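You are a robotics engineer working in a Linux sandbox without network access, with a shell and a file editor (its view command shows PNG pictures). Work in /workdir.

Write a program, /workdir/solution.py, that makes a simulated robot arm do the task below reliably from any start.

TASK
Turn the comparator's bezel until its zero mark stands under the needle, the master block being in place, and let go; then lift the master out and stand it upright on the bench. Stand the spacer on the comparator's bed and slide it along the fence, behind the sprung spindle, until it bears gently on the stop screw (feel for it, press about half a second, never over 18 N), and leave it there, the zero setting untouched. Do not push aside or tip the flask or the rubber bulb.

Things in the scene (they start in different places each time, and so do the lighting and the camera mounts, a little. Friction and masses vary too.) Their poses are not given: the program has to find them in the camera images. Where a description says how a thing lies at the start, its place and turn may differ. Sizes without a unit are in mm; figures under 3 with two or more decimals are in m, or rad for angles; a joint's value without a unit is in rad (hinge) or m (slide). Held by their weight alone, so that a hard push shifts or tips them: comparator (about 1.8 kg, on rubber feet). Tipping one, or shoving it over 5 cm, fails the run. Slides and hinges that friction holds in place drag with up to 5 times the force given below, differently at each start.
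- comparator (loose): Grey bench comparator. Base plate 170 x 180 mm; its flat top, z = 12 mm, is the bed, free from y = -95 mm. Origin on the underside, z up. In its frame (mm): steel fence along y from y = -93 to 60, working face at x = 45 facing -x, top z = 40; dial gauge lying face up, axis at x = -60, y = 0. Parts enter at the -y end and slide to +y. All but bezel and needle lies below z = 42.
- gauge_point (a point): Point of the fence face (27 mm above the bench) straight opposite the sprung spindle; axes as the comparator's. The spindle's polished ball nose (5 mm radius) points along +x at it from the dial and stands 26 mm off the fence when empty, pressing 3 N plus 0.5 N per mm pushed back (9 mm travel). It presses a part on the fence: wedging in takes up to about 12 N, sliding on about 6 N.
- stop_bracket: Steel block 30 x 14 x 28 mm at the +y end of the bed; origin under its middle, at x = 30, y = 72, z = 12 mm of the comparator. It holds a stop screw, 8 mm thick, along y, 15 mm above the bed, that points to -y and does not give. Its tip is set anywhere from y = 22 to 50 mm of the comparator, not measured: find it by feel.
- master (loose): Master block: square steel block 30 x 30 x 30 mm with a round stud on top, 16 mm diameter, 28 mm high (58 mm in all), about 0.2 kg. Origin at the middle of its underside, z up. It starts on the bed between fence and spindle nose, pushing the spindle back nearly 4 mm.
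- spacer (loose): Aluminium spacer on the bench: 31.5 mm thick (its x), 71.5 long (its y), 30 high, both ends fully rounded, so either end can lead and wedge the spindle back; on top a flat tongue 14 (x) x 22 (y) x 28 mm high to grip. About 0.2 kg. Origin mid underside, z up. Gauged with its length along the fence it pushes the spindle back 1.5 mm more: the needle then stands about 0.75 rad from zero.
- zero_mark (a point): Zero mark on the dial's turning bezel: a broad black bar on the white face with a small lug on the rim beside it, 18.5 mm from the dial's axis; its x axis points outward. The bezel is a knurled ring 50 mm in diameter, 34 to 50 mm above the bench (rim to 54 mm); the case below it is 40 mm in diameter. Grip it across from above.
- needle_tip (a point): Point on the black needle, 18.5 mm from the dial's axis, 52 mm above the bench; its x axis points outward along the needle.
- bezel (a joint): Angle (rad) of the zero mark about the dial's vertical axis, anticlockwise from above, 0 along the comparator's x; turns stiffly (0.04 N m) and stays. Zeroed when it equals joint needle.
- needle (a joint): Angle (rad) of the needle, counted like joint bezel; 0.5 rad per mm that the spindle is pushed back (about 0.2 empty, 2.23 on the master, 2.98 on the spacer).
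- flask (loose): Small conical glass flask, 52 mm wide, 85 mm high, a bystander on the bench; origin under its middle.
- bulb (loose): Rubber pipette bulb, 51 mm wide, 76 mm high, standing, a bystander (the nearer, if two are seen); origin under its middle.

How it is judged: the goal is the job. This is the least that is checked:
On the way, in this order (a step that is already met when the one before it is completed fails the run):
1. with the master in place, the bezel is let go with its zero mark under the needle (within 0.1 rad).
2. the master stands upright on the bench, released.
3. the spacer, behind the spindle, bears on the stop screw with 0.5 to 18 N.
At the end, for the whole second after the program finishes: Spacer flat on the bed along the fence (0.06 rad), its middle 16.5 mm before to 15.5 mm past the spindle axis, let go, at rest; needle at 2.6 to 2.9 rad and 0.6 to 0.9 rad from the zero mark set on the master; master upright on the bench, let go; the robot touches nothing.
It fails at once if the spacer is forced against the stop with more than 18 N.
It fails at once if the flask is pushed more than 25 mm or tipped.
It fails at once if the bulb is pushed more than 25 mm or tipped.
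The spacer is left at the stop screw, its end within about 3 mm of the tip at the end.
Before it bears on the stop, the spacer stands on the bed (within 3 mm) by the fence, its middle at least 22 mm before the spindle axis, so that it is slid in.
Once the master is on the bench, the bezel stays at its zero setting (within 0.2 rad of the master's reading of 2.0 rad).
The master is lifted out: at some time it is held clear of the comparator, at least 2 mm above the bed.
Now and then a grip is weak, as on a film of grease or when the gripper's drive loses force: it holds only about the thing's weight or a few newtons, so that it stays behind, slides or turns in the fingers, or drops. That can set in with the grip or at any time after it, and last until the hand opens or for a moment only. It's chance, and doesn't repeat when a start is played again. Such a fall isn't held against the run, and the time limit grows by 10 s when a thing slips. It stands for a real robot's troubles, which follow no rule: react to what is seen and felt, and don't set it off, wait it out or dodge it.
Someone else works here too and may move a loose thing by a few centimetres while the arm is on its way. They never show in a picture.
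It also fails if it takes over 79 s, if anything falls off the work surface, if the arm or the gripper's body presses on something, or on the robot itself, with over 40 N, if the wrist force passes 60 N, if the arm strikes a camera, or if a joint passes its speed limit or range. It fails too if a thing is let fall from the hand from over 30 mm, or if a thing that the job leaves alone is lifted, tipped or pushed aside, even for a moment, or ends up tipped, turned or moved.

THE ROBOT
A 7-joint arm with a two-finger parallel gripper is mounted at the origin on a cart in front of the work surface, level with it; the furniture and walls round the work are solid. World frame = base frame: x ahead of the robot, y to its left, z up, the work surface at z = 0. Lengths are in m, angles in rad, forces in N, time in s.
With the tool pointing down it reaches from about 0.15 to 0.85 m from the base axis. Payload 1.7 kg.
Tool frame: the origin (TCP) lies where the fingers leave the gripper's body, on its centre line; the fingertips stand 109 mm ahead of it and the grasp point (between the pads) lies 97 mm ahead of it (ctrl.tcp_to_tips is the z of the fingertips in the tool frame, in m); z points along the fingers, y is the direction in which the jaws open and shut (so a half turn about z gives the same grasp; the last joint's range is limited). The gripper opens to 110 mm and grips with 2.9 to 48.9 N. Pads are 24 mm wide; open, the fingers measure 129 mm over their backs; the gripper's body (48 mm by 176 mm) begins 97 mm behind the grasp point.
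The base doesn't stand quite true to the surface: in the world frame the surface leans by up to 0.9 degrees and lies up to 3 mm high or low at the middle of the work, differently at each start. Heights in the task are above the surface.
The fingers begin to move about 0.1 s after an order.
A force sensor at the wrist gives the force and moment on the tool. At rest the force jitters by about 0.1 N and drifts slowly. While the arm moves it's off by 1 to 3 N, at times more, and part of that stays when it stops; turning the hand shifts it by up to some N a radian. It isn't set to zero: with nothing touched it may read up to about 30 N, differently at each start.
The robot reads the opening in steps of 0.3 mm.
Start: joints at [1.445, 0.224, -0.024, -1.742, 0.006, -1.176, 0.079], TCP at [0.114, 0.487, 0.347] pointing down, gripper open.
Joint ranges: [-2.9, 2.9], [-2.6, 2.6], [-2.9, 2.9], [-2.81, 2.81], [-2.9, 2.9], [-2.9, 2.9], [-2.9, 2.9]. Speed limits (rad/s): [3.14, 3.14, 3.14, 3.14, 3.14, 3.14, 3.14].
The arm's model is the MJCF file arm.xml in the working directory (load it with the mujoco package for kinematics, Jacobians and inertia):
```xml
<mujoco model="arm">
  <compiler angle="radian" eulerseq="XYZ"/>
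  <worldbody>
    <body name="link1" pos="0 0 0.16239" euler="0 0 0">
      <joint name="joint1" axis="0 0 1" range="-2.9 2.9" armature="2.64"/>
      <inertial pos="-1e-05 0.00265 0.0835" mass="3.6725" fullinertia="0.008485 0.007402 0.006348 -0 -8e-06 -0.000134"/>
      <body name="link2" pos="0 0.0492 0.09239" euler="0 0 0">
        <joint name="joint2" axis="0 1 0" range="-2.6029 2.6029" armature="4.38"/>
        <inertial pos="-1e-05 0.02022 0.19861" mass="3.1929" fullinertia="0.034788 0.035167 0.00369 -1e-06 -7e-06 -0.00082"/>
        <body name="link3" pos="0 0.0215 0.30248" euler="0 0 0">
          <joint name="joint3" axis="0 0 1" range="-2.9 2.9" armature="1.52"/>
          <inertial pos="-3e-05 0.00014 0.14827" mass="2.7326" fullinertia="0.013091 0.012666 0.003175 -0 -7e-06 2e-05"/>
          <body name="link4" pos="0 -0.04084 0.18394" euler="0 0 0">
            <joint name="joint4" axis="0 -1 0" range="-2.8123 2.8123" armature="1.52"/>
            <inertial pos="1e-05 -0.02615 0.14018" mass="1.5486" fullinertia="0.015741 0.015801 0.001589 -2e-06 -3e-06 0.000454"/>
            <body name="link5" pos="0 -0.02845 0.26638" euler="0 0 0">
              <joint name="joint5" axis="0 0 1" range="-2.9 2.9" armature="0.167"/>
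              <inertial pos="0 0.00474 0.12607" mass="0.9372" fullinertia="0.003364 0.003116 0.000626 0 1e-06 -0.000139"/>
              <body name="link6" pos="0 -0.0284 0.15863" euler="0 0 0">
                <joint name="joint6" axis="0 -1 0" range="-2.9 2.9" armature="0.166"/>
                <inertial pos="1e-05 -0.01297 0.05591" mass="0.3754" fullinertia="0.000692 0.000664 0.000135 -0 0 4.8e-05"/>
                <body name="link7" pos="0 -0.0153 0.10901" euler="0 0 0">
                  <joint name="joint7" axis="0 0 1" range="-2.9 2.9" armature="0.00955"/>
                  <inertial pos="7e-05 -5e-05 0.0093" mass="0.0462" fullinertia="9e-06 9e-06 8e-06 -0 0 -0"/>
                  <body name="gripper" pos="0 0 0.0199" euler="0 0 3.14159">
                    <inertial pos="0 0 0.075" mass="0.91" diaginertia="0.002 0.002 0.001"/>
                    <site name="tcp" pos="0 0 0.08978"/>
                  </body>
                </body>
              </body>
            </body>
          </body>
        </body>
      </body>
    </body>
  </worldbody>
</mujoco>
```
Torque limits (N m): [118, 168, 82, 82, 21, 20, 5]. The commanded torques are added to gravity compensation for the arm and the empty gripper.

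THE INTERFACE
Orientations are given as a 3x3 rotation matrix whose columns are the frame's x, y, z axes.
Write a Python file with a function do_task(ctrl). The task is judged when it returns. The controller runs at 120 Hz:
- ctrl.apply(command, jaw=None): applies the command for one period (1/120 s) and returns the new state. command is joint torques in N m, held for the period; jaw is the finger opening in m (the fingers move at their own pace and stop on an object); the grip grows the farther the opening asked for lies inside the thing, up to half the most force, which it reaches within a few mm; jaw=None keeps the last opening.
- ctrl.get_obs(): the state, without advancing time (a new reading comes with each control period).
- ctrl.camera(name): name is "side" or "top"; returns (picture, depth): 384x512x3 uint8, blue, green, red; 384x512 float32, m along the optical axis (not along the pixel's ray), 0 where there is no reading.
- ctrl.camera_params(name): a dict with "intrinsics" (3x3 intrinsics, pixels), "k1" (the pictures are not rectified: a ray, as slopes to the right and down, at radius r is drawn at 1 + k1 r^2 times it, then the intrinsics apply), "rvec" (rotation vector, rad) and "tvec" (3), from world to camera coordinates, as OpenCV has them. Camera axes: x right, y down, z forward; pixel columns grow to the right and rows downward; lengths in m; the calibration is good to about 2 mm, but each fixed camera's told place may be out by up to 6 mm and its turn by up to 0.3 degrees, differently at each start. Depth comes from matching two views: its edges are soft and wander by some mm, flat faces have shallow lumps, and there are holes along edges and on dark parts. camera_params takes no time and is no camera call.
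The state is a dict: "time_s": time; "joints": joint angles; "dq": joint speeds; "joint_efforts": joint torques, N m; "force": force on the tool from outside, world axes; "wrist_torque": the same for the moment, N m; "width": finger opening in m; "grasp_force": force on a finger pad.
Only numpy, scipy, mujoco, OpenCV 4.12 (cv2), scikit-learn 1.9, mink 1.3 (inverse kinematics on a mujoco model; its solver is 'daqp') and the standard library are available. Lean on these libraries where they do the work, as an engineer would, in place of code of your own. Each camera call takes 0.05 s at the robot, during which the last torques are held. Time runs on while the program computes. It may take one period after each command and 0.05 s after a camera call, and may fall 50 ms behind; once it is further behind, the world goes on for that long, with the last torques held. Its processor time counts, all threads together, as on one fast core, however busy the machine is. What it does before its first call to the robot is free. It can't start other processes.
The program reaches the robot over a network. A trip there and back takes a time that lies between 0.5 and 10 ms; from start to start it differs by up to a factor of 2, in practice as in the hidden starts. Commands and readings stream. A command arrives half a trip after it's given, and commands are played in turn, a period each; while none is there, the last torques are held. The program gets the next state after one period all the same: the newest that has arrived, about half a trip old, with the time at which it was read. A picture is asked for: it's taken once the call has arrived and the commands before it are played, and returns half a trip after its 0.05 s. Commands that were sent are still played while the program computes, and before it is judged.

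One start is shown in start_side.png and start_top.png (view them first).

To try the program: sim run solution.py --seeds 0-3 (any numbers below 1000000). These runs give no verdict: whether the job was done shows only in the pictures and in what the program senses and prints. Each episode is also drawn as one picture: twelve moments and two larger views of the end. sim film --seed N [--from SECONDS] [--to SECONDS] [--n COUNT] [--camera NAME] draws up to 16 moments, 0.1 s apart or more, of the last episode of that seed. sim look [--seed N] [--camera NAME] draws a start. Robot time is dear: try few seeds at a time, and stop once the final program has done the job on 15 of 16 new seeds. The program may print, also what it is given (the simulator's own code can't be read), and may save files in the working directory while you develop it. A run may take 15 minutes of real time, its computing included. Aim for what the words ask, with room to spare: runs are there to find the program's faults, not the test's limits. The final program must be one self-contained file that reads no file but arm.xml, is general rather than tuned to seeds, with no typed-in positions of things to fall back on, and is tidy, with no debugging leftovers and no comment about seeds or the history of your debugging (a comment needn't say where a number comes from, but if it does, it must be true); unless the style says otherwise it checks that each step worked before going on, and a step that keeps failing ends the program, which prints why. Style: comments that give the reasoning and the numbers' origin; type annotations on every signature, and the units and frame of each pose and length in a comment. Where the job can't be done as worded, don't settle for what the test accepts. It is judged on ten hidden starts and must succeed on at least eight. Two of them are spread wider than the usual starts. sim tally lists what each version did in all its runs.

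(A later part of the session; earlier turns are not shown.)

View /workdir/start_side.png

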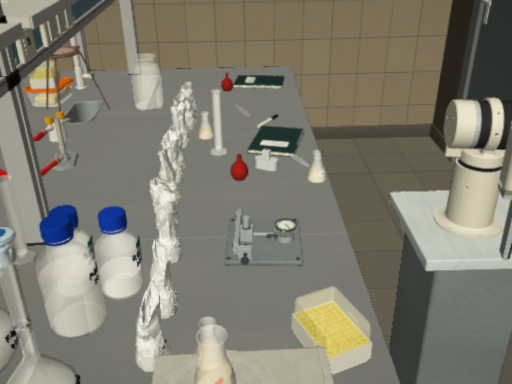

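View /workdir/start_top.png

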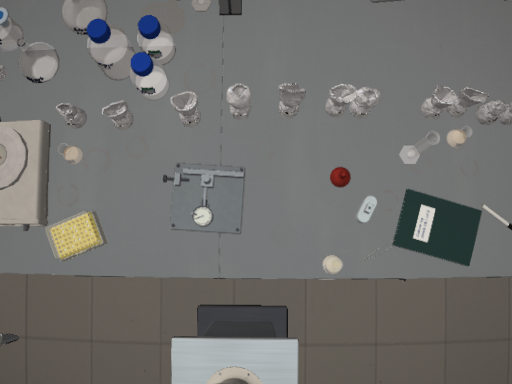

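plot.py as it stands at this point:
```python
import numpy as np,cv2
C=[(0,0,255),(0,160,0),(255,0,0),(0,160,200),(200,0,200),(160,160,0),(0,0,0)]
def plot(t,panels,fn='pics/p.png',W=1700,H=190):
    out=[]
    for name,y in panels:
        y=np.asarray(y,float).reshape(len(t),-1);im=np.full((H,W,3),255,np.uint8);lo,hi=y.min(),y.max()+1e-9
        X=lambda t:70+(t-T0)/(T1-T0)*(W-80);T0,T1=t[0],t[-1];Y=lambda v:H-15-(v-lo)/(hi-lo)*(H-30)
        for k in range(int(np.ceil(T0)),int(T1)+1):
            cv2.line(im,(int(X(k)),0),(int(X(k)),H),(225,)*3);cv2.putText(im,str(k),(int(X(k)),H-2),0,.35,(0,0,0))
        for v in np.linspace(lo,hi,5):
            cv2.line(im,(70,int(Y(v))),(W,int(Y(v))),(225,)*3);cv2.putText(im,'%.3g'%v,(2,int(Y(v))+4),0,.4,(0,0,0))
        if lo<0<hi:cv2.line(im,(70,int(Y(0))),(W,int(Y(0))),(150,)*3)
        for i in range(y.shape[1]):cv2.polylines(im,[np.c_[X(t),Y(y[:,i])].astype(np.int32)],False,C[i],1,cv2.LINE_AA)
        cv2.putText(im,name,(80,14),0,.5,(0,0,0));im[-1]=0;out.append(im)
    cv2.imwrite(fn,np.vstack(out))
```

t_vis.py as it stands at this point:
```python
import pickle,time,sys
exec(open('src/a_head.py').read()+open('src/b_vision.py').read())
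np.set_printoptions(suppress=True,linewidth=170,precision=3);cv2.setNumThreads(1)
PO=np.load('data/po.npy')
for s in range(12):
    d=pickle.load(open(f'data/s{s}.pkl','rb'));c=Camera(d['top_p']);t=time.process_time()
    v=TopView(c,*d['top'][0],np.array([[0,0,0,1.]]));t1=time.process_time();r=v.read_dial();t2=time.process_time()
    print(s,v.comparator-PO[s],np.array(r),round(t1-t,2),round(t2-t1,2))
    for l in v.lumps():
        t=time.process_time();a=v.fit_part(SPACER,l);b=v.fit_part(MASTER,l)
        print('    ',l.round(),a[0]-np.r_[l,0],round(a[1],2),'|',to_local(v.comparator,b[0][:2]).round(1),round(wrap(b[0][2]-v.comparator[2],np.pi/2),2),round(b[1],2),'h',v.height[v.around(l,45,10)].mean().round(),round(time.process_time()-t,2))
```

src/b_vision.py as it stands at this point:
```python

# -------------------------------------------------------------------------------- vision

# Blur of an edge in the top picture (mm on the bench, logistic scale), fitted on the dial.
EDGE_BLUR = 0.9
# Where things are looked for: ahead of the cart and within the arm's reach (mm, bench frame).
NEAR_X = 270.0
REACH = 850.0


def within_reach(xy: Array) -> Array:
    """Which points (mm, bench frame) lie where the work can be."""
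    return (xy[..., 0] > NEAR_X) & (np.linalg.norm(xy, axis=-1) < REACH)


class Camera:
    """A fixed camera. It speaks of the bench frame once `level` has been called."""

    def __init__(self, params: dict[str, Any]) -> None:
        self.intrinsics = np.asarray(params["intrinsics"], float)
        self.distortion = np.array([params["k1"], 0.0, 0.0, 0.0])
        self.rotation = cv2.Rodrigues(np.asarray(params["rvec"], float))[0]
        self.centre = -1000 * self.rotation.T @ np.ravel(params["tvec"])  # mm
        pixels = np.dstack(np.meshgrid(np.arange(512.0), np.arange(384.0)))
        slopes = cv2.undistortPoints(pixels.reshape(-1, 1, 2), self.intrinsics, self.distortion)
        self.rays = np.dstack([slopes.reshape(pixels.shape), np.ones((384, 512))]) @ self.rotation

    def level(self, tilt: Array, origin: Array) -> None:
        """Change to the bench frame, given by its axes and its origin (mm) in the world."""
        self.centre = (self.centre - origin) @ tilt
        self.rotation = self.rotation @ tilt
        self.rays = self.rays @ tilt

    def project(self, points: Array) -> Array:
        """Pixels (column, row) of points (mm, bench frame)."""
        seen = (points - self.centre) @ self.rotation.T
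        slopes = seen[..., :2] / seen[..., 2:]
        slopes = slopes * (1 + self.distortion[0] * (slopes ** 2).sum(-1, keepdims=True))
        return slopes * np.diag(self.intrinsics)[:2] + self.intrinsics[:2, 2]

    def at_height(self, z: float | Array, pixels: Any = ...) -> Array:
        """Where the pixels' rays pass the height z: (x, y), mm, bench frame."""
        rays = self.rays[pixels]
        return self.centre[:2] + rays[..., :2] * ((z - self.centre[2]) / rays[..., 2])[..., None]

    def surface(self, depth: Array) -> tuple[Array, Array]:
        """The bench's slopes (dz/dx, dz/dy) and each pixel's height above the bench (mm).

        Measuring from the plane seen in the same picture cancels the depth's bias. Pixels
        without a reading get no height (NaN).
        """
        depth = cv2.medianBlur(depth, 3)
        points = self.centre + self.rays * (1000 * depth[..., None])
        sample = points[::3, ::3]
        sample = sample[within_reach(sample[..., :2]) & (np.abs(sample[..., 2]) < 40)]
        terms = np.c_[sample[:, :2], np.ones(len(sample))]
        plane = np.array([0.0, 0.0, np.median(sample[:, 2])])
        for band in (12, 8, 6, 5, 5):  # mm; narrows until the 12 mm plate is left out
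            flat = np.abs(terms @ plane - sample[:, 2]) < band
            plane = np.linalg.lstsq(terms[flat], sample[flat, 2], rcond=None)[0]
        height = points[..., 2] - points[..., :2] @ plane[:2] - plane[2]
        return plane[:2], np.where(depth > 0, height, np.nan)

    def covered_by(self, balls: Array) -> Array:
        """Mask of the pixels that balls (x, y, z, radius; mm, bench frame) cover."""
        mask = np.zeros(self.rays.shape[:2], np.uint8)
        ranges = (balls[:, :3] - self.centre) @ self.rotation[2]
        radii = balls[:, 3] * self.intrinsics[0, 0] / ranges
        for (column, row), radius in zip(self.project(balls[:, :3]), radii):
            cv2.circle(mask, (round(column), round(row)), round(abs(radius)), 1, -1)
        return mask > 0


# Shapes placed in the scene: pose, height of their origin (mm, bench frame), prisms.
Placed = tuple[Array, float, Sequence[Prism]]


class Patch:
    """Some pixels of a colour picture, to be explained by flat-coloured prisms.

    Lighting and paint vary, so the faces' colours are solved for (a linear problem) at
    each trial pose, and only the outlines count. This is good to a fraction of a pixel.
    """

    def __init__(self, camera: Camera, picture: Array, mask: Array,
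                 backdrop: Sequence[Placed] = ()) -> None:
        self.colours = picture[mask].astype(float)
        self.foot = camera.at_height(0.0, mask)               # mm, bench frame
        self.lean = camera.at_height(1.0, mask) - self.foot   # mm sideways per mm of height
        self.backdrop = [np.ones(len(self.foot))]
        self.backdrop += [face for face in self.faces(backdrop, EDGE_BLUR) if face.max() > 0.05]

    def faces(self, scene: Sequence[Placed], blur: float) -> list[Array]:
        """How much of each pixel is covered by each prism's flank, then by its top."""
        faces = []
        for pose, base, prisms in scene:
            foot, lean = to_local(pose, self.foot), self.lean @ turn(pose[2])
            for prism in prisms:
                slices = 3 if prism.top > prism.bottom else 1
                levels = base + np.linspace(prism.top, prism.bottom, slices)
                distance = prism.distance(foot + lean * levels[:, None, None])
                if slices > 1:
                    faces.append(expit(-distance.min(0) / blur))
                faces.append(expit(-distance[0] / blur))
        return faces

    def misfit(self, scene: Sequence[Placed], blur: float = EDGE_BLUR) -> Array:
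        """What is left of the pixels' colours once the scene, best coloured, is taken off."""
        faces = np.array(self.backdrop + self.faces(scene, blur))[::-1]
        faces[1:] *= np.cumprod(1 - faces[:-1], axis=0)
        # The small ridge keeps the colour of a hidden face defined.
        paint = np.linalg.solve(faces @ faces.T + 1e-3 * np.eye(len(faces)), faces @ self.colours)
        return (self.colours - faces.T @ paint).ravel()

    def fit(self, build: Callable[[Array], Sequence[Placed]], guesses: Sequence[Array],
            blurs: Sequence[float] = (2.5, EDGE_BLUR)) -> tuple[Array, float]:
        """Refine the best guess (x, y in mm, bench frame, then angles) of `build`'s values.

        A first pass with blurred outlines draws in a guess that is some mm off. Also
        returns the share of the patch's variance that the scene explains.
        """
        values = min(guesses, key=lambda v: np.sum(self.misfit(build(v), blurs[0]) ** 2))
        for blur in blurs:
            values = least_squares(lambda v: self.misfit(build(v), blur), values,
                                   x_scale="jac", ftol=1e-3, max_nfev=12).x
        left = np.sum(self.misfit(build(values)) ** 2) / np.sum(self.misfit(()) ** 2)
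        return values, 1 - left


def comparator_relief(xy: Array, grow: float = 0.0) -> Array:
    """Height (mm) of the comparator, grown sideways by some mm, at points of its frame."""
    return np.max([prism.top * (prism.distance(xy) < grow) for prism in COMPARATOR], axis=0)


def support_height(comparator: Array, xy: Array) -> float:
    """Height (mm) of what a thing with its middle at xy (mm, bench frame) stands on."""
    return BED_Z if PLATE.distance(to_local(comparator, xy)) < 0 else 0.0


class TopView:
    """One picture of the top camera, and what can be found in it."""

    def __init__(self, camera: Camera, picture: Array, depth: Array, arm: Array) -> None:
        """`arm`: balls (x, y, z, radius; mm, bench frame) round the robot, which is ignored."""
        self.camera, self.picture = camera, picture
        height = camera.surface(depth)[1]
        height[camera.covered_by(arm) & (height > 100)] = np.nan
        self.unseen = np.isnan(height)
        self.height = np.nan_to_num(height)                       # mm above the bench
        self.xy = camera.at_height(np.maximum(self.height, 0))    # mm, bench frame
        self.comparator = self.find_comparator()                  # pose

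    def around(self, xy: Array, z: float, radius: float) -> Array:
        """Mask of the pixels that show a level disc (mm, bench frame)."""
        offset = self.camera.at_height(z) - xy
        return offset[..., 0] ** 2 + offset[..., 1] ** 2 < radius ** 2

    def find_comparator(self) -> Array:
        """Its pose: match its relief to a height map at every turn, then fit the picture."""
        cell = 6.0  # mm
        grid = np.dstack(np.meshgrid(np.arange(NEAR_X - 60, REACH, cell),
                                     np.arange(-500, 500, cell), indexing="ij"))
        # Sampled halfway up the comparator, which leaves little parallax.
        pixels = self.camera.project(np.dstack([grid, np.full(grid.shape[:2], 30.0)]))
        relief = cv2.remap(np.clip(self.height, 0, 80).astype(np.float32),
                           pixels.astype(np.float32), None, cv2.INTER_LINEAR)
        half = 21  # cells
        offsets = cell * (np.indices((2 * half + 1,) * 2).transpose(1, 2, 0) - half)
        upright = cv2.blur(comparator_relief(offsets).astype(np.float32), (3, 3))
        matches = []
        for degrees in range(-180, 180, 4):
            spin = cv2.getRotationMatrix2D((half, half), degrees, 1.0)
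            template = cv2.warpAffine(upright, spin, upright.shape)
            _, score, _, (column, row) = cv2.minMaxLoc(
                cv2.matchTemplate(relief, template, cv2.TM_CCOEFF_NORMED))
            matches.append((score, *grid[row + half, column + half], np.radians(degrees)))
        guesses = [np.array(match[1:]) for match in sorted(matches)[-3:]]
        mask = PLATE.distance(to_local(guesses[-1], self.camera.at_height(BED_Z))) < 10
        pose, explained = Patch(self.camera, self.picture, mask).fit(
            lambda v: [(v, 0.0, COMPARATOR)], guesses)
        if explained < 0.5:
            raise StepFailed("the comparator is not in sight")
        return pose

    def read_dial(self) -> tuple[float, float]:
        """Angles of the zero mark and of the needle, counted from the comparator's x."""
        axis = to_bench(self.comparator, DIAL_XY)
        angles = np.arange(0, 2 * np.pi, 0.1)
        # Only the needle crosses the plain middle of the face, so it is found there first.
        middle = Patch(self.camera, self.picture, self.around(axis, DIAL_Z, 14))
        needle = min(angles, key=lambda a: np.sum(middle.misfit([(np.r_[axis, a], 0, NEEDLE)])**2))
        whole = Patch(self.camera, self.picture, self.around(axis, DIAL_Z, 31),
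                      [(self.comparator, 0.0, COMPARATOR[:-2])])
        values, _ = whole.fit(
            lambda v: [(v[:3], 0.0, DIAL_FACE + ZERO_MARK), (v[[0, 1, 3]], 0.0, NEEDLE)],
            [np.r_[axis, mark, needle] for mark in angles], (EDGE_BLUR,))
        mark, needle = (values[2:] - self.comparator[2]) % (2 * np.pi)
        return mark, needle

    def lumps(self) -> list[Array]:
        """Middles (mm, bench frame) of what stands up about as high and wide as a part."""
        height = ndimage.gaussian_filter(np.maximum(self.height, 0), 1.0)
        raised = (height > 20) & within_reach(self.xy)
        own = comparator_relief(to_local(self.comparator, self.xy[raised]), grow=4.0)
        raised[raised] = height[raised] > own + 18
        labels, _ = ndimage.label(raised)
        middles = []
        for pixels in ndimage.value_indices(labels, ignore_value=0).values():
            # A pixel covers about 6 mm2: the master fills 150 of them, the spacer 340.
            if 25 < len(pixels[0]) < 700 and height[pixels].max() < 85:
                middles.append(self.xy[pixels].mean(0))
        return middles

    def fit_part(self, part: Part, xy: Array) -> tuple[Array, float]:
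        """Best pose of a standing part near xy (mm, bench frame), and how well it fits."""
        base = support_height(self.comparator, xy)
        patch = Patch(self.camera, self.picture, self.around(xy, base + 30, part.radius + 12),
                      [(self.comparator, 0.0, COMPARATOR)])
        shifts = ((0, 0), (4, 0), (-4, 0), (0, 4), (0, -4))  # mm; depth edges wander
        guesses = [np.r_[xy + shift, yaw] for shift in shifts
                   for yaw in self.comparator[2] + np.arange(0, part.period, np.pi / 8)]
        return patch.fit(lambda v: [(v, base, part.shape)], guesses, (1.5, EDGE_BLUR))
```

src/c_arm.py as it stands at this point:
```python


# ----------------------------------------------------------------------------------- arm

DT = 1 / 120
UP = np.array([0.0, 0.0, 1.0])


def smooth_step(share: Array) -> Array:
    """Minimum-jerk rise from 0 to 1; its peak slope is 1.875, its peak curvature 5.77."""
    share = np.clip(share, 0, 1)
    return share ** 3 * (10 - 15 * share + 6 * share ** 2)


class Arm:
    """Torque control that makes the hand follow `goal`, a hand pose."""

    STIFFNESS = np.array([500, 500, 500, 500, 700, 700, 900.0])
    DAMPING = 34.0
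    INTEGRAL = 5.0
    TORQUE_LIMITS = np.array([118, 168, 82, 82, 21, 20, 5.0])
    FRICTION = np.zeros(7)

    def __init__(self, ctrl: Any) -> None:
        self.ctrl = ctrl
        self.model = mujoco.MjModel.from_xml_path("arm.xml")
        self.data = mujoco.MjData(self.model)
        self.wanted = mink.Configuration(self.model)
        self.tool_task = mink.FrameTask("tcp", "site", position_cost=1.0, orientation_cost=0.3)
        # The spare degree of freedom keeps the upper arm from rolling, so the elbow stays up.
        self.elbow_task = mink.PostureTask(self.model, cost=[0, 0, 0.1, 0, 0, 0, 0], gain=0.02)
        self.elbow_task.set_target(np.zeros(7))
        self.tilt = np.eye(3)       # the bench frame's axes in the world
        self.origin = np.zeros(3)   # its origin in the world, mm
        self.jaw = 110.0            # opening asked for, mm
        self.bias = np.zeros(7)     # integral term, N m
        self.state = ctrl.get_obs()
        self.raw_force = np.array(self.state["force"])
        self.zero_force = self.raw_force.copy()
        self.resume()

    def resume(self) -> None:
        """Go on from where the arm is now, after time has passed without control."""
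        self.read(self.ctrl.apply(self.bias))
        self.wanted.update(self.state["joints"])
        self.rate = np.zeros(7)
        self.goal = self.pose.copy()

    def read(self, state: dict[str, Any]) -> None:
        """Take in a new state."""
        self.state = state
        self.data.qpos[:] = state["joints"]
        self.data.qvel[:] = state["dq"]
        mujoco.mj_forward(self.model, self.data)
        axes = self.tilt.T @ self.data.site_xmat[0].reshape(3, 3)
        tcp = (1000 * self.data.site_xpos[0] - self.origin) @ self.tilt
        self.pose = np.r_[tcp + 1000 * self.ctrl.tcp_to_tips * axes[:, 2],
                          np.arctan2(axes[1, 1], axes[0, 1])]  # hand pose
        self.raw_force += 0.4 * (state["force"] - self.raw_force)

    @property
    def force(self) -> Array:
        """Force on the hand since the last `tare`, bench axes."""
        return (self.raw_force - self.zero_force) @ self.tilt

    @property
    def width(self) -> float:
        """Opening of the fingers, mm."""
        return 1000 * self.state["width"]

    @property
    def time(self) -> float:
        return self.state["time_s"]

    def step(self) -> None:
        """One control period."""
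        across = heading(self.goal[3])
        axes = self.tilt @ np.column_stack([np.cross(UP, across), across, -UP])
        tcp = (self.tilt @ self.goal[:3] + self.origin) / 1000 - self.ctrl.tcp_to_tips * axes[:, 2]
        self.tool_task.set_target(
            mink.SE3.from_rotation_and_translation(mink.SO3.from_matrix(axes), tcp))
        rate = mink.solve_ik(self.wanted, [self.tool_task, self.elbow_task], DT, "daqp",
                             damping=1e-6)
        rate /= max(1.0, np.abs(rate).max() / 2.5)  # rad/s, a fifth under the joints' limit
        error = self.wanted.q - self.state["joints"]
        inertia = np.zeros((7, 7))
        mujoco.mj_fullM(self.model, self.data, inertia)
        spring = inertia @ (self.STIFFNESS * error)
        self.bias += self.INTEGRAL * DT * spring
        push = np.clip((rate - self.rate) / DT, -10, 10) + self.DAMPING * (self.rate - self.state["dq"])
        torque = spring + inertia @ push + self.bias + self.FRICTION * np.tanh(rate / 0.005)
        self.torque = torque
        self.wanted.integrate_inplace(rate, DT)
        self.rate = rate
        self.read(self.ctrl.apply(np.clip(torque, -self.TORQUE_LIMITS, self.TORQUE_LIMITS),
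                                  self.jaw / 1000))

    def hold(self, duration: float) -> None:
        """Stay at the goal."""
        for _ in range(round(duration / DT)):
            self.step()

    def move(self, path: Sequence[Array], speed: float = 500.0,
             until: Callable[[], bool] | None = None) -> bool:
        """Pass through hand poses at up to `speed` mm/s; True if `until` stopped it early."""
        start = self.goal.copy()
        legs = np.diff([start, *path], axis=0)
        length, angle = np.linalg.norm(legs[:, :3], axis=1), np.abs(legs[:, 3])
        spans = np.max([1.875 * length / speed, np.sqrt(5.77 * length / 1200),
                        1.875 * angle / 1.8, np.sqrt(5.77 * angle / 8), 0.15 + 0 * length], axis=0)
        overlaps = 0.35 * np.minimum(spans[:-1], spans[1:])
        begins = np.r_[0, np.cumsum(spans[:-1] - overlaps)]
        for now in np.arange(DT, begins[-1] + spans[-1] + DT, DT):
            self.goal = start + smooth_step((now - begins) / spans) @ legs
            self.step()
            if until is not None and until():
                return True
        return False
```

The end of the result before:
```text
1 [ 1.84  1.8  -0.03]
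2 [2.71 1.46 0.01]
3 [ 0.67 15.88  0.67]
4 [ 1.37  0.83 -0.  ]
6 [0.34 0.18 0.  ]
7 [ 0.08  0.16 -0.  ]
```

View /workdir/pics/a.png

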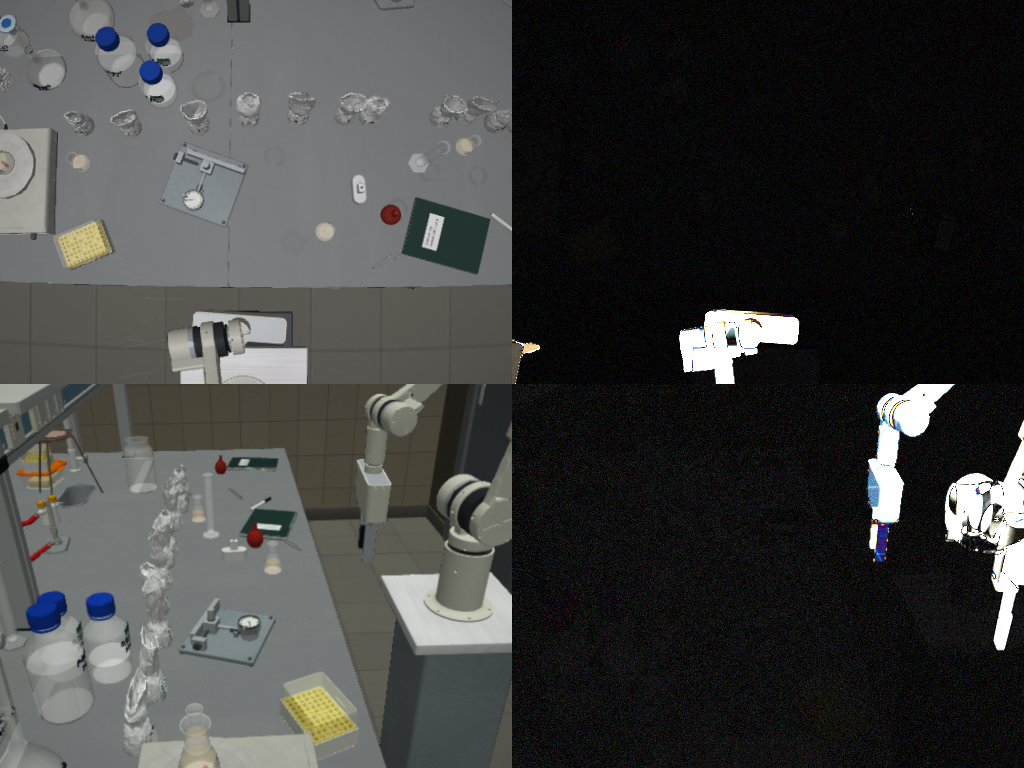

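```bash
cd /workdir; cat >> src/b_vision.py <<'E'

    def find_part(self, part: Part, near: Array, radius: float, min_fit: float) -> Array:
        """Pose of a standing part within `radius` of the point `near` (mm, bench frame)."""
        fits = [self.fit_part(part, xy) for xy in self.lumps
                if np.linalg.norm(xy - near) < radius]
        pose, explained = max(fits, key=lambda fit: fit[1], default=(None, 0.0))
        if explained < min_fit:
            raise StepFailed(f"the {part.name} is not seen standing")
        return pose


# ------------------------------------------------------------------------------ planning

# Comparator frame, mm: a point of the bed that is open all round, through which both parts
# are carried, and where the spacer is stood down: wholly on the bed, 7 mm off the fence.
OPEN_BED = np.array([-5.0, -58.0])
SPACER_START = np.array([FENCE_X - 15.75 - 7, -55.0])


def resting_place(view: TopView, spacer: Array) -> Array:
    """A free spot for the master (mm, bench frame), near by and out of the spacer's way."""
    # Comparator frame: off the plate's open corner, reached without crossing dial or fence.
    local = np.mgrid[-220:-20:10.0, -220:-59:10.0].reshape(2, -1).T
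    local = local[PLATE.distance(local) > MASTER.radius + 12]
    spots = to_bench(view.comparator, local)
    entry = to_bench(view.comparator, OPEN_BED)
    # Beyond the bench's edge the height is far below zero, so the edge is kept clear too.
    taken = view.unseen | (np.abs(view.height) > 10)
    taken &= view.around(entry, 0.0, 400) & view.off_comparator
    others = KDTree(view.xy[taken])
    room = others.query(np.linspace(spots, (spots + entry) / 2, 4))[0].min(0)
    from_spacer = KDTree(np.linspace(spacer[:2], entry, 30)).query(spots)[0]
    cost = (np.linalg.norm(spots - entry, axis=1) + 10 * np.maximum(60 - room, 0)
            + 3 * np.maximum(100 - from_spacer, 0))
    if room[np.argmin(cost)] < MASTER.radius + 15:
        raise StepFailed("there is no free spot for the master")
    return spots[np.argmin(cost)]


def low_route(view: TopView, start: Array, end: Array) -> Array | None:
    """A pose by way of which the spacer gets from one pose to another round what stands by.

    The spacer makes its turn on the first leg. None if no such way is wide enough.
    """
    body = SPACER.shape[0]
    standing = (view.height > 12) & within_reach(view.xy) & view.off_comparator
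    points = view.xy[standing]
    others = KDTree(points[body.distance(to_local(start, points)) > 15])
    vias = np.mgrid[-200:201:25.0, -200:201:25.0].reshape(2, -1).T + (start[:2] + end[:2]) / 2
    vias = vias[within_reach(vias)]
    vias = np.c_[vias, np.full(len(vias), end[2])]
    poses = np.concatenate([np.linspace(start, vias, 16), np.linspace(vias, end, 16)])
    # The footprint is the hull of two circles of radius half_x.
    along = (body.half_y - body.half_x) * np.dstack([-np.sin(poses[..., 2]), np.cos(poses[..., 2])])
    circles = np.concatenate([poses[..., :2] + along, poses[..., :2] - along])
    room = others.query(circles, distance_upper_bound=80)[0].min(0) - body.half_x
    local = to_local(view.comparator, circles)
    # The way may near the comparator's raised parts only as it nears its end by the fence.
    margin = np.minimum(5 + 0.15 * np.linalg.norm(poses[..., :2] - end[:2], axis=-1), 20)
    fouls = comparator_relief(local, grow=body.half_x + np.tile(margin, (2, 1))) > BED_Z + 2
    # 22 mm allows for the depth's wandering edges and for the rounding of the corner.
    usable = (room > 22) & ~fouls.any(0)
    if not usable.any():
        return None
    length = np.linalg.norm(np.diff(poses[..., :2], axis=0), axis=-1).sum(0)
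    return vias[np.argmin(np.where(usable, length + 4 * np.maximum(50 - room, 0), np.inf))]
E
python - <<'E'
s=open('src/b_vision.py').read()
s=s.replace('''        self.height = np.nan_to_num(height)                       # mm above the bench
        self.xy = camera.at_height(np.maximum(self.height, 0))    # mm, bench frame
        self.comparator = self.find_comparator()                  # pose
''','''        self.height = cv2.medianBlur(np.nan_to_num(height).astype(np.float32), 3)  # mm
        self.xy = camera.at_height(np.maximum(self.height, 0))    # mm, bench frame
        self.comparator = self.find_comparator()                  # pose
        self.off_comparator = PLATE.distance(to_local(self.comparator, self.xy)) > 14
        self.lumps = self.find_lumps()
''').replace('def lumps(','def find_lumps(').replace('grow: float = 0.0','grow: float | Array = 0.0')
open('src/b_vision.py','w').write(s)
E
cat > src/c_arm.py <<'E'


# ----------------------------------------------------------------------------------- arm

DT = 1 / 120
UP = np.array([0.0, 0.0, 1.0])


def smooth_step(share: Array) -> Array:
    """Minimum-jerk rise from 0 to 1; its peak slope is 1.875, its peak curvature 5.77."""
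    share = np.clip(share, 0, 1)
    return share ** 3 * (10 - 15 * share + 6 * share ** 2)


def easy_yaw(xy: Array) -> float:
    """The hand's yaw over a point (mm, bench frame) with the last joint at mid range."""
    return np.arctan2(xy[1], xy[0]) - np.pi / 2


class Arm:
    """Torque control that makes the hand follow `goal`, a hand pose."""

    # Gains per unit inertia: 22 to 30 rad/s, about what a loop delay of 20 ms allows. At the
    # fingertips that gives roughly 1.2 N/mm sideways and 4 N/mm vertically.
    STIFFNESS = np.array([500, 500, 500, 500, 700, 700, 900.0])  # 1/s2
    DAMPING = 34.0                                               # 1/s
    INTEGRAL = 5.0                                               # 1/s
    TORQUE_LIMITS = np.array([118, 168, 82, 82, 21, 20, 5.0])    # N m
    # N m: about 60 % of the dry friction measured on joints 1, 2, 4, 6 and 7; joints 3 and 5
    # are taken to be like 4 and 6.
    FRICTION = np.array([1.1, 1.6, 0.8, 0.8, 0.2, 0.2, 0.05])

    def __init__(self, ctrl: Any) -> None:
        self.ctrl = ctrl
        self.model = mujoco.MjModel.from_xml_path("arm.xml")
        self.data = mujoco.MjData(self.model)
        self.wanted = mink.Configuration(self.model)
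        self.tool_task = mink.FrameTask("tcp", "site", position_cost=1.0, orientation_cost=0.3)
        # The spare degree of freedom keeps the upper arm from rolling, so the elbow stays up.
        self.elbow_task = mink.PostureTask(self.model, cost=[0, 0, 0.1, 0, 0, 0, 0], gain=0.01)
        self.elbow_task.set_target(np.zeros(7))
        self.tilt = np.eye(3)       # the bench frame's axes in the world
        self.origin = np.zeros(3)   # its origin in the world, mm
        self.jaw = 110.0            # opening asked for, mm
        self.bias = np.zeros(7)     # integral term, N m
        self.raw_force = np.array(ctrl.get_obs()["force"])
        self.zero_force = self.raw_force.copy()
        self.resume()

    def resume(self) -> None:
        """Go on from where the arm is now, after time has passed without control."""
        self.read(self.ctrl.apply(self.bias))
        self.wanted.update(self.state["joints"])
        self.rate = np.zeros(7)
        self.goal = self.pose.copy()

    def read(self, state: dict[str, Any]) -> None:
        """Take in a new state, and work out the hand pose, `pose`."""
        self.state = state
        self.data.qpos[:] = joints = state["joints"]
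        mujoco.mj_forward(self.model, self.data)
        axes = self.tilt.T @ self.data.site_xmat[0].reshape(3, 3)
        tcp = (1000 * self.data.site_xpos[0] - self.origin) @ self.tilt
        # The joints tell which turn the yaw is on, so that it never jumps.
        about = joints[0] - joints[6] - np.pi / 2
        yaw = about + wrap(np.arctan2(axes[1, 1], axes[0, 1]) - about)
        self.pose = np.r_[tcp + 1000 * self.ctrl.tcp_to_tips * axes[:, 2], yaw]
        self.raw_force += 0.3 * (state["force"] - self.raw_force)  # smoothed over about 25 ms

    @property
    def force(self) -> Array:
        """Force on the hand since the last `tare`, bench axes."""
        return (self.raw_force - self.zero_force) @ self.tilt

    @property
    def width(self) -> float:
        """Opening of the fingers, mm."""
        return 1000 * self.state["width"]

    def shift_frame(self, offset: Array) -> None:
        """Move the bench frame's origin by (x, y, z), mm, without moving the arm."""
        self.origin += self.tilt @ offset
        self.goal[:3] -= offset
        self.pose[:3] -= offset

    def outline(self) -> Array:
        """Balls (x, y, z, radius; mm, bench frame) that enclose fingers, gripper and links."""
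        across, tips = heading(self.pose[3]), self.pose[:3]
        balls = [(*(tips + side * (self.width / 2 + 5) * across + z * UP), 26)
                 for side in (-1, 1) for z in range(10, 110, 15)]
        balls += [(*(tips + y * across + z * UP), 55) for y in range(-70, 71, 35) for z in (130, 180)]
        joints = (1000 * self.data.xpos[2:] - self.origin) @ self.tilt
        links = np.linspace(joints[:-1], joints[1:], 5).reshape(-1, 3)
        return np.array(balls + [(*point, 85) for point in links])

    def picture(self, camera: str) -> tuple[Array, Array]:
        """Picture and depth, with the arm at rest and empty; `resume` must follow."""
        # Half the integral term lies well inside the joints' friction, which holds the arm.
        self.bias *= 0.5
        self.ctrl.apply(self.bias)
        return self.ctrl.camera(camera)

    def step(self, velocity: Array | float = 0.0) -> None:
        """One control period, in which the goal moves on at a velocity (mm/s, bench frame)."""
        self.goal[:3] += velocity * DT
        across = heading(self.goal[3])
        axes = self.tilt @ np.column_stack([np.cross(UP, across), across, -UP])
        tcp = (self.tilt @ self.goal[:3] + self.origin) / 1000 - self.ctrl.tcp_to_tips * axes[:, 2]
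        self.tool_task.set_target(
            mink.SE3.from_rotation_and_translation(mink.SO3.from_matrix(axes), tcp))
        rate = mink.solve_ik(self.wanted, [self.tool_task, self.elbow_task], DT, "daqp",
                             damping=1e-6)
        rate /= max(1.0, np.abs(rate).max() / 2.6)  # rad/s; the joints' limit is 3.14
        inertia = np.zeros((7, 7))
        mujoco.mj_fullM(self.model, self.data, inertia)
        spring = inertia @ (self.STIFFNESS * (self.wanted.q - self.state["joints"]))
        self.bias += self.INTEGRAL * DT * spring
        speed_up = np.clip((rate - self.rate) / DT, -10, 10)  # rad/s2; softens sudden stops
        torque = (spring + self.bias + self.FRICTION * np.tanh(rate / 0.01)
                  + inertia @ (speed_up + self.DAMPING * (self.rate - self.state["dq"])))
        self.wanted.integrate_inplace(rate, DT)
        self.rate = rate
        self.read(self.ctrl.apply(np.clip(torque, -self.TORQUE_LIMITS, self.TORQUE_LIMITS),
                                  self.jaw / 1000))

    def hold(self, duration: float, until: Callable[[], bool] | None = None) -> None:
        """Stay at the goal for a time, or until a condition is met."""
        for _ in range(round(duration / DT)):
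            self.step()
            if until is not None and until():
                return

    def tare(self) -> None:
        """Zero the force at rest; its offset changes with every move and turn."""
        self.hold(0.05)
        readings = []
        for _ in range(10):
            self.step()
            readings.append(self.state["force"])
        self.zero_force = np.mean(readings, axis=0)

    def move(self, path: Sequence[Array], speed: float = 600.0,
             until: Callable[[], bool] | None = None) -> bool:
        """Pass through hand poses at up to `speed` mm/s; True if `until` stopped it early."""
        start = self.goal.copy()
        legs = np.diff([start, *path], axis=0)
        length, angle = np.linalg.norm(legs[:, :3], axis=1), np.abs(legs[:, 3])
        # Each leg keeps to the speed, 1500 mm/s2, 2 rad/s (of the hand and of the last joint)
        # and 10 rad/s2.
        twist = np.abs(np.diff([pose[3] - easy_yaw(pose) for pose in (start, *path)]))
        spans = np.max([1.875 * length / speed, np.sqrt(5.77 * length / 1500),
                        1.875 * np.maximum(angle, twist) / 2, np.sqrt(5.77 * angle / 10)],
                       axis=0).clip(min=0.1)
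        # Legs overlap in time, which rounds the corners by some 4 % of a leg.
        begins = np.r_[0, np.cumsum(spans[:-1] - 0.35 * np.minimum(spans[:-1], spans[1:]))]
        for now in np.arange(DT, begins[-1] + spans[-1] + DT, DT):
            self.goal = start + smooth_step((now - begins) / spans) @ legs
            self.step()
            if until is not None and until():
                return True
        return False

    def at_height(self, z: float) -> Array:
        """The hand pose straight above or below the goal, at z (mm, bench frame)."""
        return np.r_[self.goal[:2], z, self.goal[3]]

    def feel(self, direction: Array, distance: float) -> bool:
        """Creep along a unit vector (bench frame) for up to `distance` mm; True on touching."""
        speed = 12.0  # mm/s; at this pace the force reading is good to about 1 N
        for _ in range(round(distance / speed / DT)):
            self.step(speed * direction)
            if -self.force @ direction > 2.5:
                return True
        return False
E
cat > src/d_job.py <<'E'


# ------------------------------------------------------------------------------- the job

# Heights of the fingertips (mm, bench frame).
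TRAVEL_Z = 120.0       # clears the flask (85) with the corners of the path rounded
BEZEL_GRIP_Z = 42.0    # on the knurled ring, and above all else on the comparator
# Of a held part (mm).
GRIP_Z = 34.0          # fingertips above its underside: 4 mm above its shoulder
CARRY_Z = BED_Z + 8    # its underside above the bench: low, so that it stays upright if it slips
# With the hand drawn back to this x (mm, bench frame) the top camera sees the whole bench.
LOOK_X = 275.0
# The jaws are told to shut this far (mm) inside a thing, which gives the full grip.
SQUEEZE = 8.0
# How fast the hand yields to a force, mm/s per N: with the arm's stiffness, about 6 rad/s.
YIELD_SIDEWAYS = 5.0
YIELD_UPRIGHT = 1.2
ATTEMPTS = 4


class Job:
    """The three steps, each with its check."""

    def __init__(self, ctrl: Any) -> None:
        self.top, self.side = (Camera(ctrl.camera_params(name)) for name in ("top", "side"))
        self.arm = arm = Arm(ctrl)
        # Each camera's turn is out by up to 0.3 degrees, so the bench's lean is their mean.
        slopes = np.mean([camera.surface(arm.picture(name)[1])[0]
                          for name, camera in (("top", self.top), ("side", self.side))], axis=0)
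        arm.tilt = Rotation.from_rotvec([slopes[1], -slopes[0], 0]).as_matrix()
        arm.origin = np.array([500.0, 0.0, 0.0])  # mid reach, where the bench is near z = 0
        arm.origin -= arm.tilt @ arm.origin
        for camera in (self.top, self.side):
            camera.level(arm.tilt, arm.origin)
        self.calibrated = False
        # Where the parts were last let go (mm, bench frame), once they have been moved.
        self.left_at: dict[str, Array] = {}
        self.stop_y: float | None = None  # spacer's middle at the stop, mm, comparator frame
        self.look()

    def say(self, text: str) -> None:
        """Print a line of the log."""
        print(f"{self.arm.state['time_s']:5.1f} s  {text}")

    def run(self) -> None:
        """Do each step until its check passes."""
        for name, act, check in (("zeroing the bezel", self.zero_bezel, self.check_zero),
                                 ("taking the master out", self.remove_master, self.check_master),
                                 ("gauging the spacer", self.gauge_spacer, self.check_spacer)):
            for _ in range(ATTEMPTS):
                try:
                    act()
                except StepFailed as trouble:
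                    self.say(f"{name}: {trouble}")
                self.withdraw()
                self.look()
                try:
                    check()
                    break
                except StepFailed as trouble:
                    self.say(f"{name}: {trouble}")
            else:
                raise JobFailed(f"{name} failed {ATTEMPTS} times")

    # Looking.

    def look(self) -> None:
        """Survey the bench from above, and keep a side picture to notice later changes by."""
        self.side_picture = self.arm.picture("side")[0]
        self.view = TopView(self.top, *self.arm.picture("top"), self.arm.outline())
        self.comparator = self.view.comparator  # pose
        self.arm.resume()

    def withdraw(self) -> None:
        """Lift the open hand straight off the work and draw it out of the top camera's way."""
        arm = self.arm
        arm.move([arm.at_height(TRAVEL_Z), np.r_[LOOK_X, arm.goal[1], TRAVEL_Z, arm.goal[3]]])
        arm.hold(0.1)

    def check_unmoved(self, places: Array) -> None:
        """Make sure that nothing has changed round some points (mm, bench frame) since `look`.

        The hand hides them from the top camera by now, but the side camera sees under it.
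        """
        self.arm.hold(0.05)
        picture = self.arm.picture("side")[0]
        watched = self.side.covered_by(np.array([(*xy, 25, 55) for xy in places]))
        watched &= ~self.side.covered_by(self.arm.outline())
        # Pictures of an unchanged scene differ by only a few grey levels.
        changed = cv2.absdiff(picture, self.side_picture)[watched].max(axis=1) > 15
        self.arm.resume()
        if changed.sum() > 20:
            raise StepFailed("something has been moved")

    def find_master(self) -> Array:
        """Pose of the master: at the spindle, or about where it was let go."""
        near = self.left_at.get(MASTER.name, to_bench(self.comparator, (FENCE_X - 15, 0)))
        return self.view.find_part(MASTER, near, 60, min_fit=0.45)

    def find_spacer(self) -> Array:
        """Pose of the spacer: anywhere, or about where it was let go."""
        if SPACER.name in self.left_at:
            return self.view.find_part(SPACER, self.left_at[SPACER.name], 80, min_fit=0.7)
        # On the open bench it fits by more than 0.9, flasks and bulb by at most 0.7.
        return self.view.find_part(SPACER, np.zeros(2), REACH, min_fit=0.78)

    # Handling.

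    def knocked(self) -> bool:
        """Whether the force is more than the sensor's error on the move."""
        return np.linalg.norm(self.arm.force) > 8

    def reach(self, target: Array, opening: float, top: float, watch: Array) -> None:
        """Bring the open fingers down to a hand pose, round a thing whose top is at z = `top`.

        Just above it they stop for a last look at the points `watch` (mm, bench frame).
        """
        arm = self.arm
        arm.jaw = opening
        arm.move([np.r_[target[:2], z, target[3]] for z in (TRAVEL_Z, top + 22)])
        self.check_unmoved(watch)
        arm.tare()
        if arm.move([target], speed=100, until=self.knocked):
            raise StepFailed("the fingers met something on the way down")

    def grip(self, width: float) -> None:
        """Shut the jaws on a thing `width` mm wide, yielding so that it is not pushed aside."""
        arm = self.arm
        across = heading(arm.goal[3])
        arm.tare()
        settled = 0.0
        while settled < 0.35:  # s; the fingers lag by 0.1 s
            arm.jaw = max(arm.jaw - 35 * DT, width - SQUEEZE)
            settled += DT * (arm.jaw == width - SQUEEZE)
            arm.step(YIELD_SIDEWAYS * (arm.force @ across) * across)
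        self.held_width = width
        if self.grip_lost():
            raise StepFailed(f"bad grip: {arm.width:.1f} mm, {arm.state['grasp_force']:.0f} N")

    def grip_lost(self) -> bool:
        """Whether the thing has left the fingers, or they have lost their force."""
        return abs(self.arm.width - self.held_width) > 3 or self.arm.state["grasp_force"] < 8

    def release(self, opening: float) -> None:
        """Open the jaws to a width (mm)."""
        arm = self.arm
        arm.jaw = opening
        arm.hold(1.5, until=lambda: arm.width > opening - 2)

    # Step 1: the bezel.

    def zero_bezel(self) -> None:
        """Turn the zero mark to the needle; the first time, also calibrate the arm's frame."""
        arm = self.arm
        mark, needle = self.view.read_dial()
        if abs(needle - MASTER_READING) > 0.3:
            raise StepFailed(f"the needle is at {needle:.2f} rad: the master is not in place")
        # The thin needle is read to 0.03 rad only: the known value is the better if they agree.
        self.zero = MASTER_READING if abs(needle - MASTER_READING) < 0.12 else needle
        angle = wrap(self.zero - mark)
        axis = to_bench(self.comparator, DIAL_XY)
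        # Jaws 45 degrees to either side of the mark miss its lug. The turning grip is the one
        # that leaves the last joint nearest mid range.
        yaw = easy_yaw(axis) - angle / 2
        yaw += wrap(self.comparator[2] + mark + np.pi / 4 - yaw, np.pi / 2)
        opening = BEZEL_WIDTH + (12 if self.calibrated else 32)
        try:
            if self.calibrated:
                self.reach(np.r_[axis, BEZEL_GRIP_Z, yaw], opening, DIAL_Z, axis[None])
            else:
                # Of two grips at right angles, the first is the one more nearly along the
                # fence: there the fingers can go down to the bed without meeting the spindle.
                other = yaw + np.copysign(np.pi / 2, easy_yaw(axis) - yaw)
                first, yaw = sorted((yaw, other), key=lambda a: abs(np.cos(a - self.comparator[2])))
                self.reach(np.r_[axis, BED_Z + 7, first], opening, DIAL_Z, axis[None])
                if not arm.feel(-UP, 16):
                    raise StepFailed("the bed was not felt")
                arm.shift_frame((arm.pose[2] - BED_Z) * UP)
                arm.move([arm.at_height(BEZEL_GRIP_Z)])
                self.grip_bezel(axis)
                self.release(opening)
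                arm.move([np.r_[axis, BEZEL_GRIP_Z, yaw]])
            self.grip_bezel(axis)
            self.calibrated = True
            arm.move([np.r_[arm.goal[:3], arm.pose[3] + angle]])
            arm.hold(0.2)
            arm.hold(1.0, until=lambda: abs(arm.pose[3] - arm.goal[3]) < 0.01)
        finally:
            self.release(BEZEL_WIDTH + 24)

    def grip_bezel(self, axis: Array) -> None:
        """Grip the bezel, and learn how far along the jaws it is from where it was seen.

        `axis` is the dial's axis as seen (mm, bench frame).
        """
        self.grip(BEZEL_WIDTH)
        across = heading(self.arm.pose[3])
        self.arm.shift_frame((self.arm.pose[:2] - axis) @ across[:2] * across)

    def check_zero(self) -> None:
        """The mark must be well within the 0.1 rad allowed."""
        mark, needle = self.view.read_dial()
        if not self.calibrated or abs(wrap(mark - self.zero)) > 0.06:
            raise StepFailed(f"the mark is at {mark:.2f} rad, the needle at {needle:.2f}")
        self.say(f"bezel zeroed: mark at {mark:.2f} rad, needle at {needle:.2f}")

    # Step 2: the master.

    def carry(self, path: Sequence[Array]) -> None:
        """Take the held part through hand poses."""
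        self.arm.tare()
        if self.arm.move(path, speed=300, until=lambda: self.knocked() or self.grip_lost()):
            raise StepFailed("the grip gave way" if self.grip_lost() else "the part met something")

    def set_down(self) -> None:
        """Lower the held part until it is felt to stand."""
        arm = self.arm
        standing = support_height(self.comparator, arm.pose[:2]) + GRIP_Z
        arm.tare()
        # A part that has slid down in the fingers lands early, so the quick stretch feels too.
        landed = arm.goal[2] > standing + 5 and arm.move(
            [arm.at_height(standing + 4)], speed=50, until=lambda: arm.force[2] > 3)
        if not (landed or arm.feel(-UP, 9)):
            raise StepFailed("nothing was felt under the part")
        self.aloft = False

    def let_go(self, part: Part) -> None:
        """Open the hand, having first stood the part down if it is still held in the air."""
        arm = self.arm
        self.left_at[part.name] = arm.pose[:2].copy()
        try:
            if self.aloft and arm.width > self.held_width - 3:
                self.set_down()
        finally:
            self.release(self.held_width + 20)

    def remove_master(self) -> None:
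        """Lift the master from behind the spindle and stand it on the bench."""
        arm = self.arm
        master = self.find_master()
        base = support_height(self.comparator, master[:2])
        spot = resting_place(self.view, self.find_spacer())
        # Jaws along the fence: yielding to the grip then presses on neither fence nor spindle.
        yaw = easy_yaw(master) + wrap(self.comparator[2] + np.pi / 2 - easy_yaw(master), np.pi)
        stud = MASTER.shape[1]
        self.reach(np.r_[master[:2], base + GRIP_Z, yaw], 2 * stud.half_y + 18, base + stud.top,
                   np.array([master[:2], spot]))
        self.aloft = False
        try:
            self.grip(2 * stud.half_y)
            self.aloft = True
            low = CARRY_Z + GRIP_Z
            path = [np.r_[spot, low, yaw]]
            lifted = low
            if to_local(self.comparator, master[:2])[1] > -30:
                # By the spindle it comes straight up, above all the comparator's parts (42 mm).
                lifted = 43 + GRIP_Z
                path = [np.r_[to_bench(self.comparator, (18, -40)), lifted, yaw],
                        np.r_[to_bench(self.comparator, OPEN_BED), low, yaw], *path]
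            # The limit lies above the spindle's drag and below the comparator's weight.
            if arm.move([arm.at_height(lifted)], speed=80, until=lambda: arm.force[2] < -15):
                raise StepFailed("the master is stuck")
            self.carry(path)
        finally:
            self.let_go(MASTER)

    def check_master(self) -> None:
        """The master must be seen standing, clear of the plate."""
        master = self.find_master()
        if PLATE.distance(to_local(self.comparator, master[:2])) < MASTER.radius:
            raise StepFailed("the master is not on the bench")
        self.say("the master stands on the bench")

    # Step 3: the spacer.

    def gauge_spacer(self) -> None:
        """Bring the spacer to the fence, unless it is there already, and slide it to the stop.

        The tongue is gripped by its ends, so that a finger, not friction, does the pushing.
        """
        arm = self.arm
        spacer = self.find_spacer()
        base = support_height(self.comparator, spacer[:2])
        at_fence = (base == BED_Z and to_local(self.comparator, spacer[:2])[0] > SPACER_START[0] - 3
                    and to_local(self.comparator, spacer[:2])[1] > SPACER_START[1] - 15
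                    and abs(wrap(spacer[2] - self.comparator[2], np.pi)) < 0.15)
        xy = spacer[:2] if at_fence else to_bench(self.comparator, SPACER_START)
        # Either end may lead: take the half turns that keep the last joint nearest mid range.
        pick = wrap(spacer[2] + np.pi / 2 - easy_yaw(spacer), np.pi)
        twist = wrap(self.comparator[2] + np.pi / 2 - easy_yaw(xy) - pick, np.pi)
        pick = wrap(pick + twist / 2, np.pi) - twist / 2
        pick_yaw, place_yaw = easy_yaw(spacer) + pick, easy_yaw(xy) + pick + twist
        if at_fence:
            path = []
        else:
            via = low_route(self.view, np.r_[spacer[:2], pick_yaw + np.pi / 2],
                            np.r_[xy, place_yaw + np.pi / 2])
            # Failing a way round, it goes over the flask (85 mm) with 20 mm to spare.
            first = np.r_[xy, 105] if via is None else np.r_[via[:2], CARRY_Z]
            path = [np.r_[first + GRIP_Z * UP, place_yaw], np.r_[xy, CARRY_Z + GRIP_Z, place_yaw]]
        corners = np.array([spacer[:2], *(pose[:2] for pose in path), xy])
        tongue = SPACER.shape[1]
        self.reach(np.r_[spacer[:2], base + GRIP_Z, pick_yaw], 2 * tongue.half_y + 20,
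                   base + tongue.top, np.linspace(corners[:-1], corners[1:], 6).reshape(-1, 2))
        self.aloft = False
        self.stop_y = None
        try:
            self.grip(2 * tongue.half_y)
            if at_fence:
                arm.move([np.r_[arm.goal[:3], place_yaw]])
            else:
                self.aloft = True
                arm.move([arm.at_height(path[0][2])], speed=200)
                self.carry(path)
                self.set_down()
            self.slide_to_stop()
        finally:
            self.let_go(SPACER)

    def slide_to_stop(self) -> None:
        """Slide the held spacer along the fence until the stop holds it, and press briefly."""
        arm = self.arm
        inward, ahead = heading(self.comparator[2]), heading(self.comparator[2] + np.pi / 2)
        body = SPACER.shape[0]

        def place() -> Array:
            """The spacer's middle, mm, comparator frame."""
            return to_local(self.comparator, arm.pose[:2])

        def advance(speed: float, lean: float = 1.5) -> None:
            """One period at `speed` mm/s along the fence, leaning (N) on fence and bed."""
            sideways = np.clip(YIELD_SIDEWAYS * (lean + arm.force @ inward), -10, 10)
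            upward = np.clip(YIELD_UPRIGHT * (arm.force[2] - lean), -5, 5)
            arm.step(speed * ahead + sideways * inward + upward * UP)
            if self.grip_lost():
                raise StepFailed("the grip gave way")

        if not arm.feel(inward, FENCE_X - body.half_x - place()[0] + 7):
            raise StepFailed("the fence was not felt")
        # By the spacer's shape and the nose's, wedging lasts from y = -34 to -20 (its middle).
        # The stop holds it at y = -13.75 at the earliest, so the two cannot be confused.
        earliest, latest = np.array(STOP_TIP_Y) - body.half_y
        most = 14.0   # N: over the 12 that wedging may take, under the 18 allowed at the stop
        drag = most   # N: the least force that has kept it sliding since it was wedged in
        push = 0.0    # N, smoothed over 0.08 s
        window = round(0.6 / DT)
        trail: list[float] = []
        while len(trail) < window or trail[-1] - trail[-window] > 0.3 or push < min(drag + 5, most) - 1.5:
            y = place()[1]
            trail.append(y)
            if y > latest + 5 or len(trail) * DT > 15:
                raise StepFailed("the stop was not felt")
            push += 0.1 * (-arm.force @ ahead - push)
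            if y > -24:
                drag = max(min(drag, push), 3.0)
            limit = min(drag + 5, most)
            advance(np.clip(3.0 * (limit + arm.force @ ahead), -12, 20 if y < -40 else 12))
        y = place()[1]
        # Ease off first, so that nothing springs when the fingers open.
        for _ in range(round(0.4 / DT)):
            advance(3.0 * (arm.force @ ahead), lean=0.5)
        if y < earliest - 4:
            raise StepFailed(f"the spacer jammed at y = {y:.0f} mm")
        self.stop_y = y
        self.say(f"stop felt at y = {y:.1f} mm, pushing {push:.1f} N against a drag of {drag:.1f} N")

    def check_spacer(self) -> None:
        """The spacer must lie where the stop was felt, and the dial must show it seated."""
        if self.stop_y is None:
            raise StepFailed("the spacer has not reached the stop")
        spacer = self.find_spacer()
        short = self.stop_y - to_local(self.comparator, spacer[:2])[1]
        skew = wrap(spacer[2] - self.comparator[2], np.pi)
        mark, needle = self.view.read_dial()
        seen = (f"the spacer lies {short:.1f} mm from the stop, {skew:.2f} rad to the fence; "
                f"needle at {needle:.2f} rad, mark at {mark:.2f}")
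        if short > 2.5 or abs(skew) > 0.06 or abs(needle - SPACER_READING) > 0.15:
            raise StepFailed(seen)
        self.say(seen)


def do_task(ctrl: Any) -> None:
    """Do the job, or print why it was given up."""
    try:
        Job(ctrl).run()
    except (JobFailed, StepFailed) as trouble:
        print(f"given up: {trouble}")
    else:
        print("done")
E
cat > src/x_dbg.py <<'E'

import pickle as _pk
_L=[];_P=[];_do=do_task
def _wrap(cls,name,after):
    f=getattr(cls,name)
    def g(self,*a,**k):
        r=f(self,*a,**k);after(self,r,*a);return r
    setattr(cls,name,g)
_wrap(Arm,'step',lambda s,r,*a:_L.append(dict(s.state,goal=s.goal.copy(),pose=s.pose.copy(),F=s.force,jaw=s.jaw)))
_wrap(Arm,'picture',lambda s,r,*a:_P.append((s.state['time_s'],a[0],r,s.outline())))
_wrap(Arm,'shift_frame',lambda s,r,*a:print('   shift',a[0].round(1)))
_wrap(TopView,'fit_part',lambda s,r,*a:(r[1]>.7 or a[0] is MASTER) and print('   fit',a[0].name,to_local(s.comparator,r[0][:2]).round(1),round(r[1],2),'comp',s.comparator.round(3)))
_wrap(Job,'set_down',lambda s,r,*a:print('   down',s.arm.pose[2].round(1)))
_J=[];_wrap(Job,'look',lambda s,r,*a:_J.append((s.comparator,s.top.centre,s.top.rotation)))
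def do_task(ctrl):
    np.set_printoptions(suppress=True)
    try:_do(ctrl)
    finally:
        fn='data/r%d.pkl'%(abs(ctrl.camera_params('top')['tvec'][0])*1e7%10000);print(fn)
        _pk.dump((_L,_P,_J,{n:ctrl.camera_params(n) for n in('top','side')}),open(fn,'wb'))
E
cat > mk.sh <<'E'
cat src/a_head.py src/b_vision.py src/c_arm.py src/d_job.py > solution.py; cat solution.py src/x_dbg.py > dbg.py
E
cat > pr.py <<'E'
import pickle,sys;from plot import *
L,P,J,_=pickle.load(open(sys.argv[1],'rb'))
if len(sys.argv)>2:L=[l for l in L if float(sys.argv[2])<l['time_s']<float(sys.argv[3])]
g=lambda k:np.array([l[k] for l in L]);t=g('time_s');c=J[-1][0];a=c[2];R=np.array([[np.cos(a),-np.sin(a),0],[np.sin(a),np.cos(a),0],[0,0,1]])
p=(g('pose')[:,:3]-np.r_[c[:2],0])@R;e=g('goal')-g('pose')
plot(t,[('x',p[:,0]),('y',p[:,1]),('z',p[:,2]),('err,yaw*100',np.c_[e[:,:3]@R,e[:,3]*100]),('F',g('F')@R),('M',(g('wrist_torque')-g('wrist_torque')[0])@R),('w,jaw,grasp',np.c_[g('width')*1000,g('jaw'),g('grasp_force')])])
E
sh mk.sh; sim run dbg.py --seeds 0-0
```

```text
seed 0: ran (37.08 s, 1.07 s of it while the program computed)
  peaks (forces smoothed over 0.04 s; joint_speed as a share of its limit): {'wrist_N': 9.34, 'joint_speed': 0.64}
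  printed:
       shift [0.  0.  3.2]
       shift [-0.4  1.  -0. ]
       shift [-4.6 -1.6  0. ]
     12.6 s  bezel zeroed: mark at 2.00 rad, needle at 1.95
       fit master [30.  -0.8] 0.7 comp [576.12  106.421  -0.339]
       fit spacer [ 106.8 -380. ] 0.95 comp [576.12  106.421  -0.339]
       down 33.3
       fit master [ -90.8 -130.3] 0.88 comp [576.131 106.405  -0.34 ]
     21.6 s  the master stands on the bench
       fit spacer [ 106.9 -380. ] 0.95 comp [576.131 106.405  -0.34 ]
       down 45.8
     33.5 s  stop felt at y = -12.8 mm, pushing 8.6 N against a drag of 3.0 N
    given up: the comparator is not in sight
    data/r2453.pkl
seed 0 drawn, picture: /workdir/pics/film_14_0.png
1 run
```

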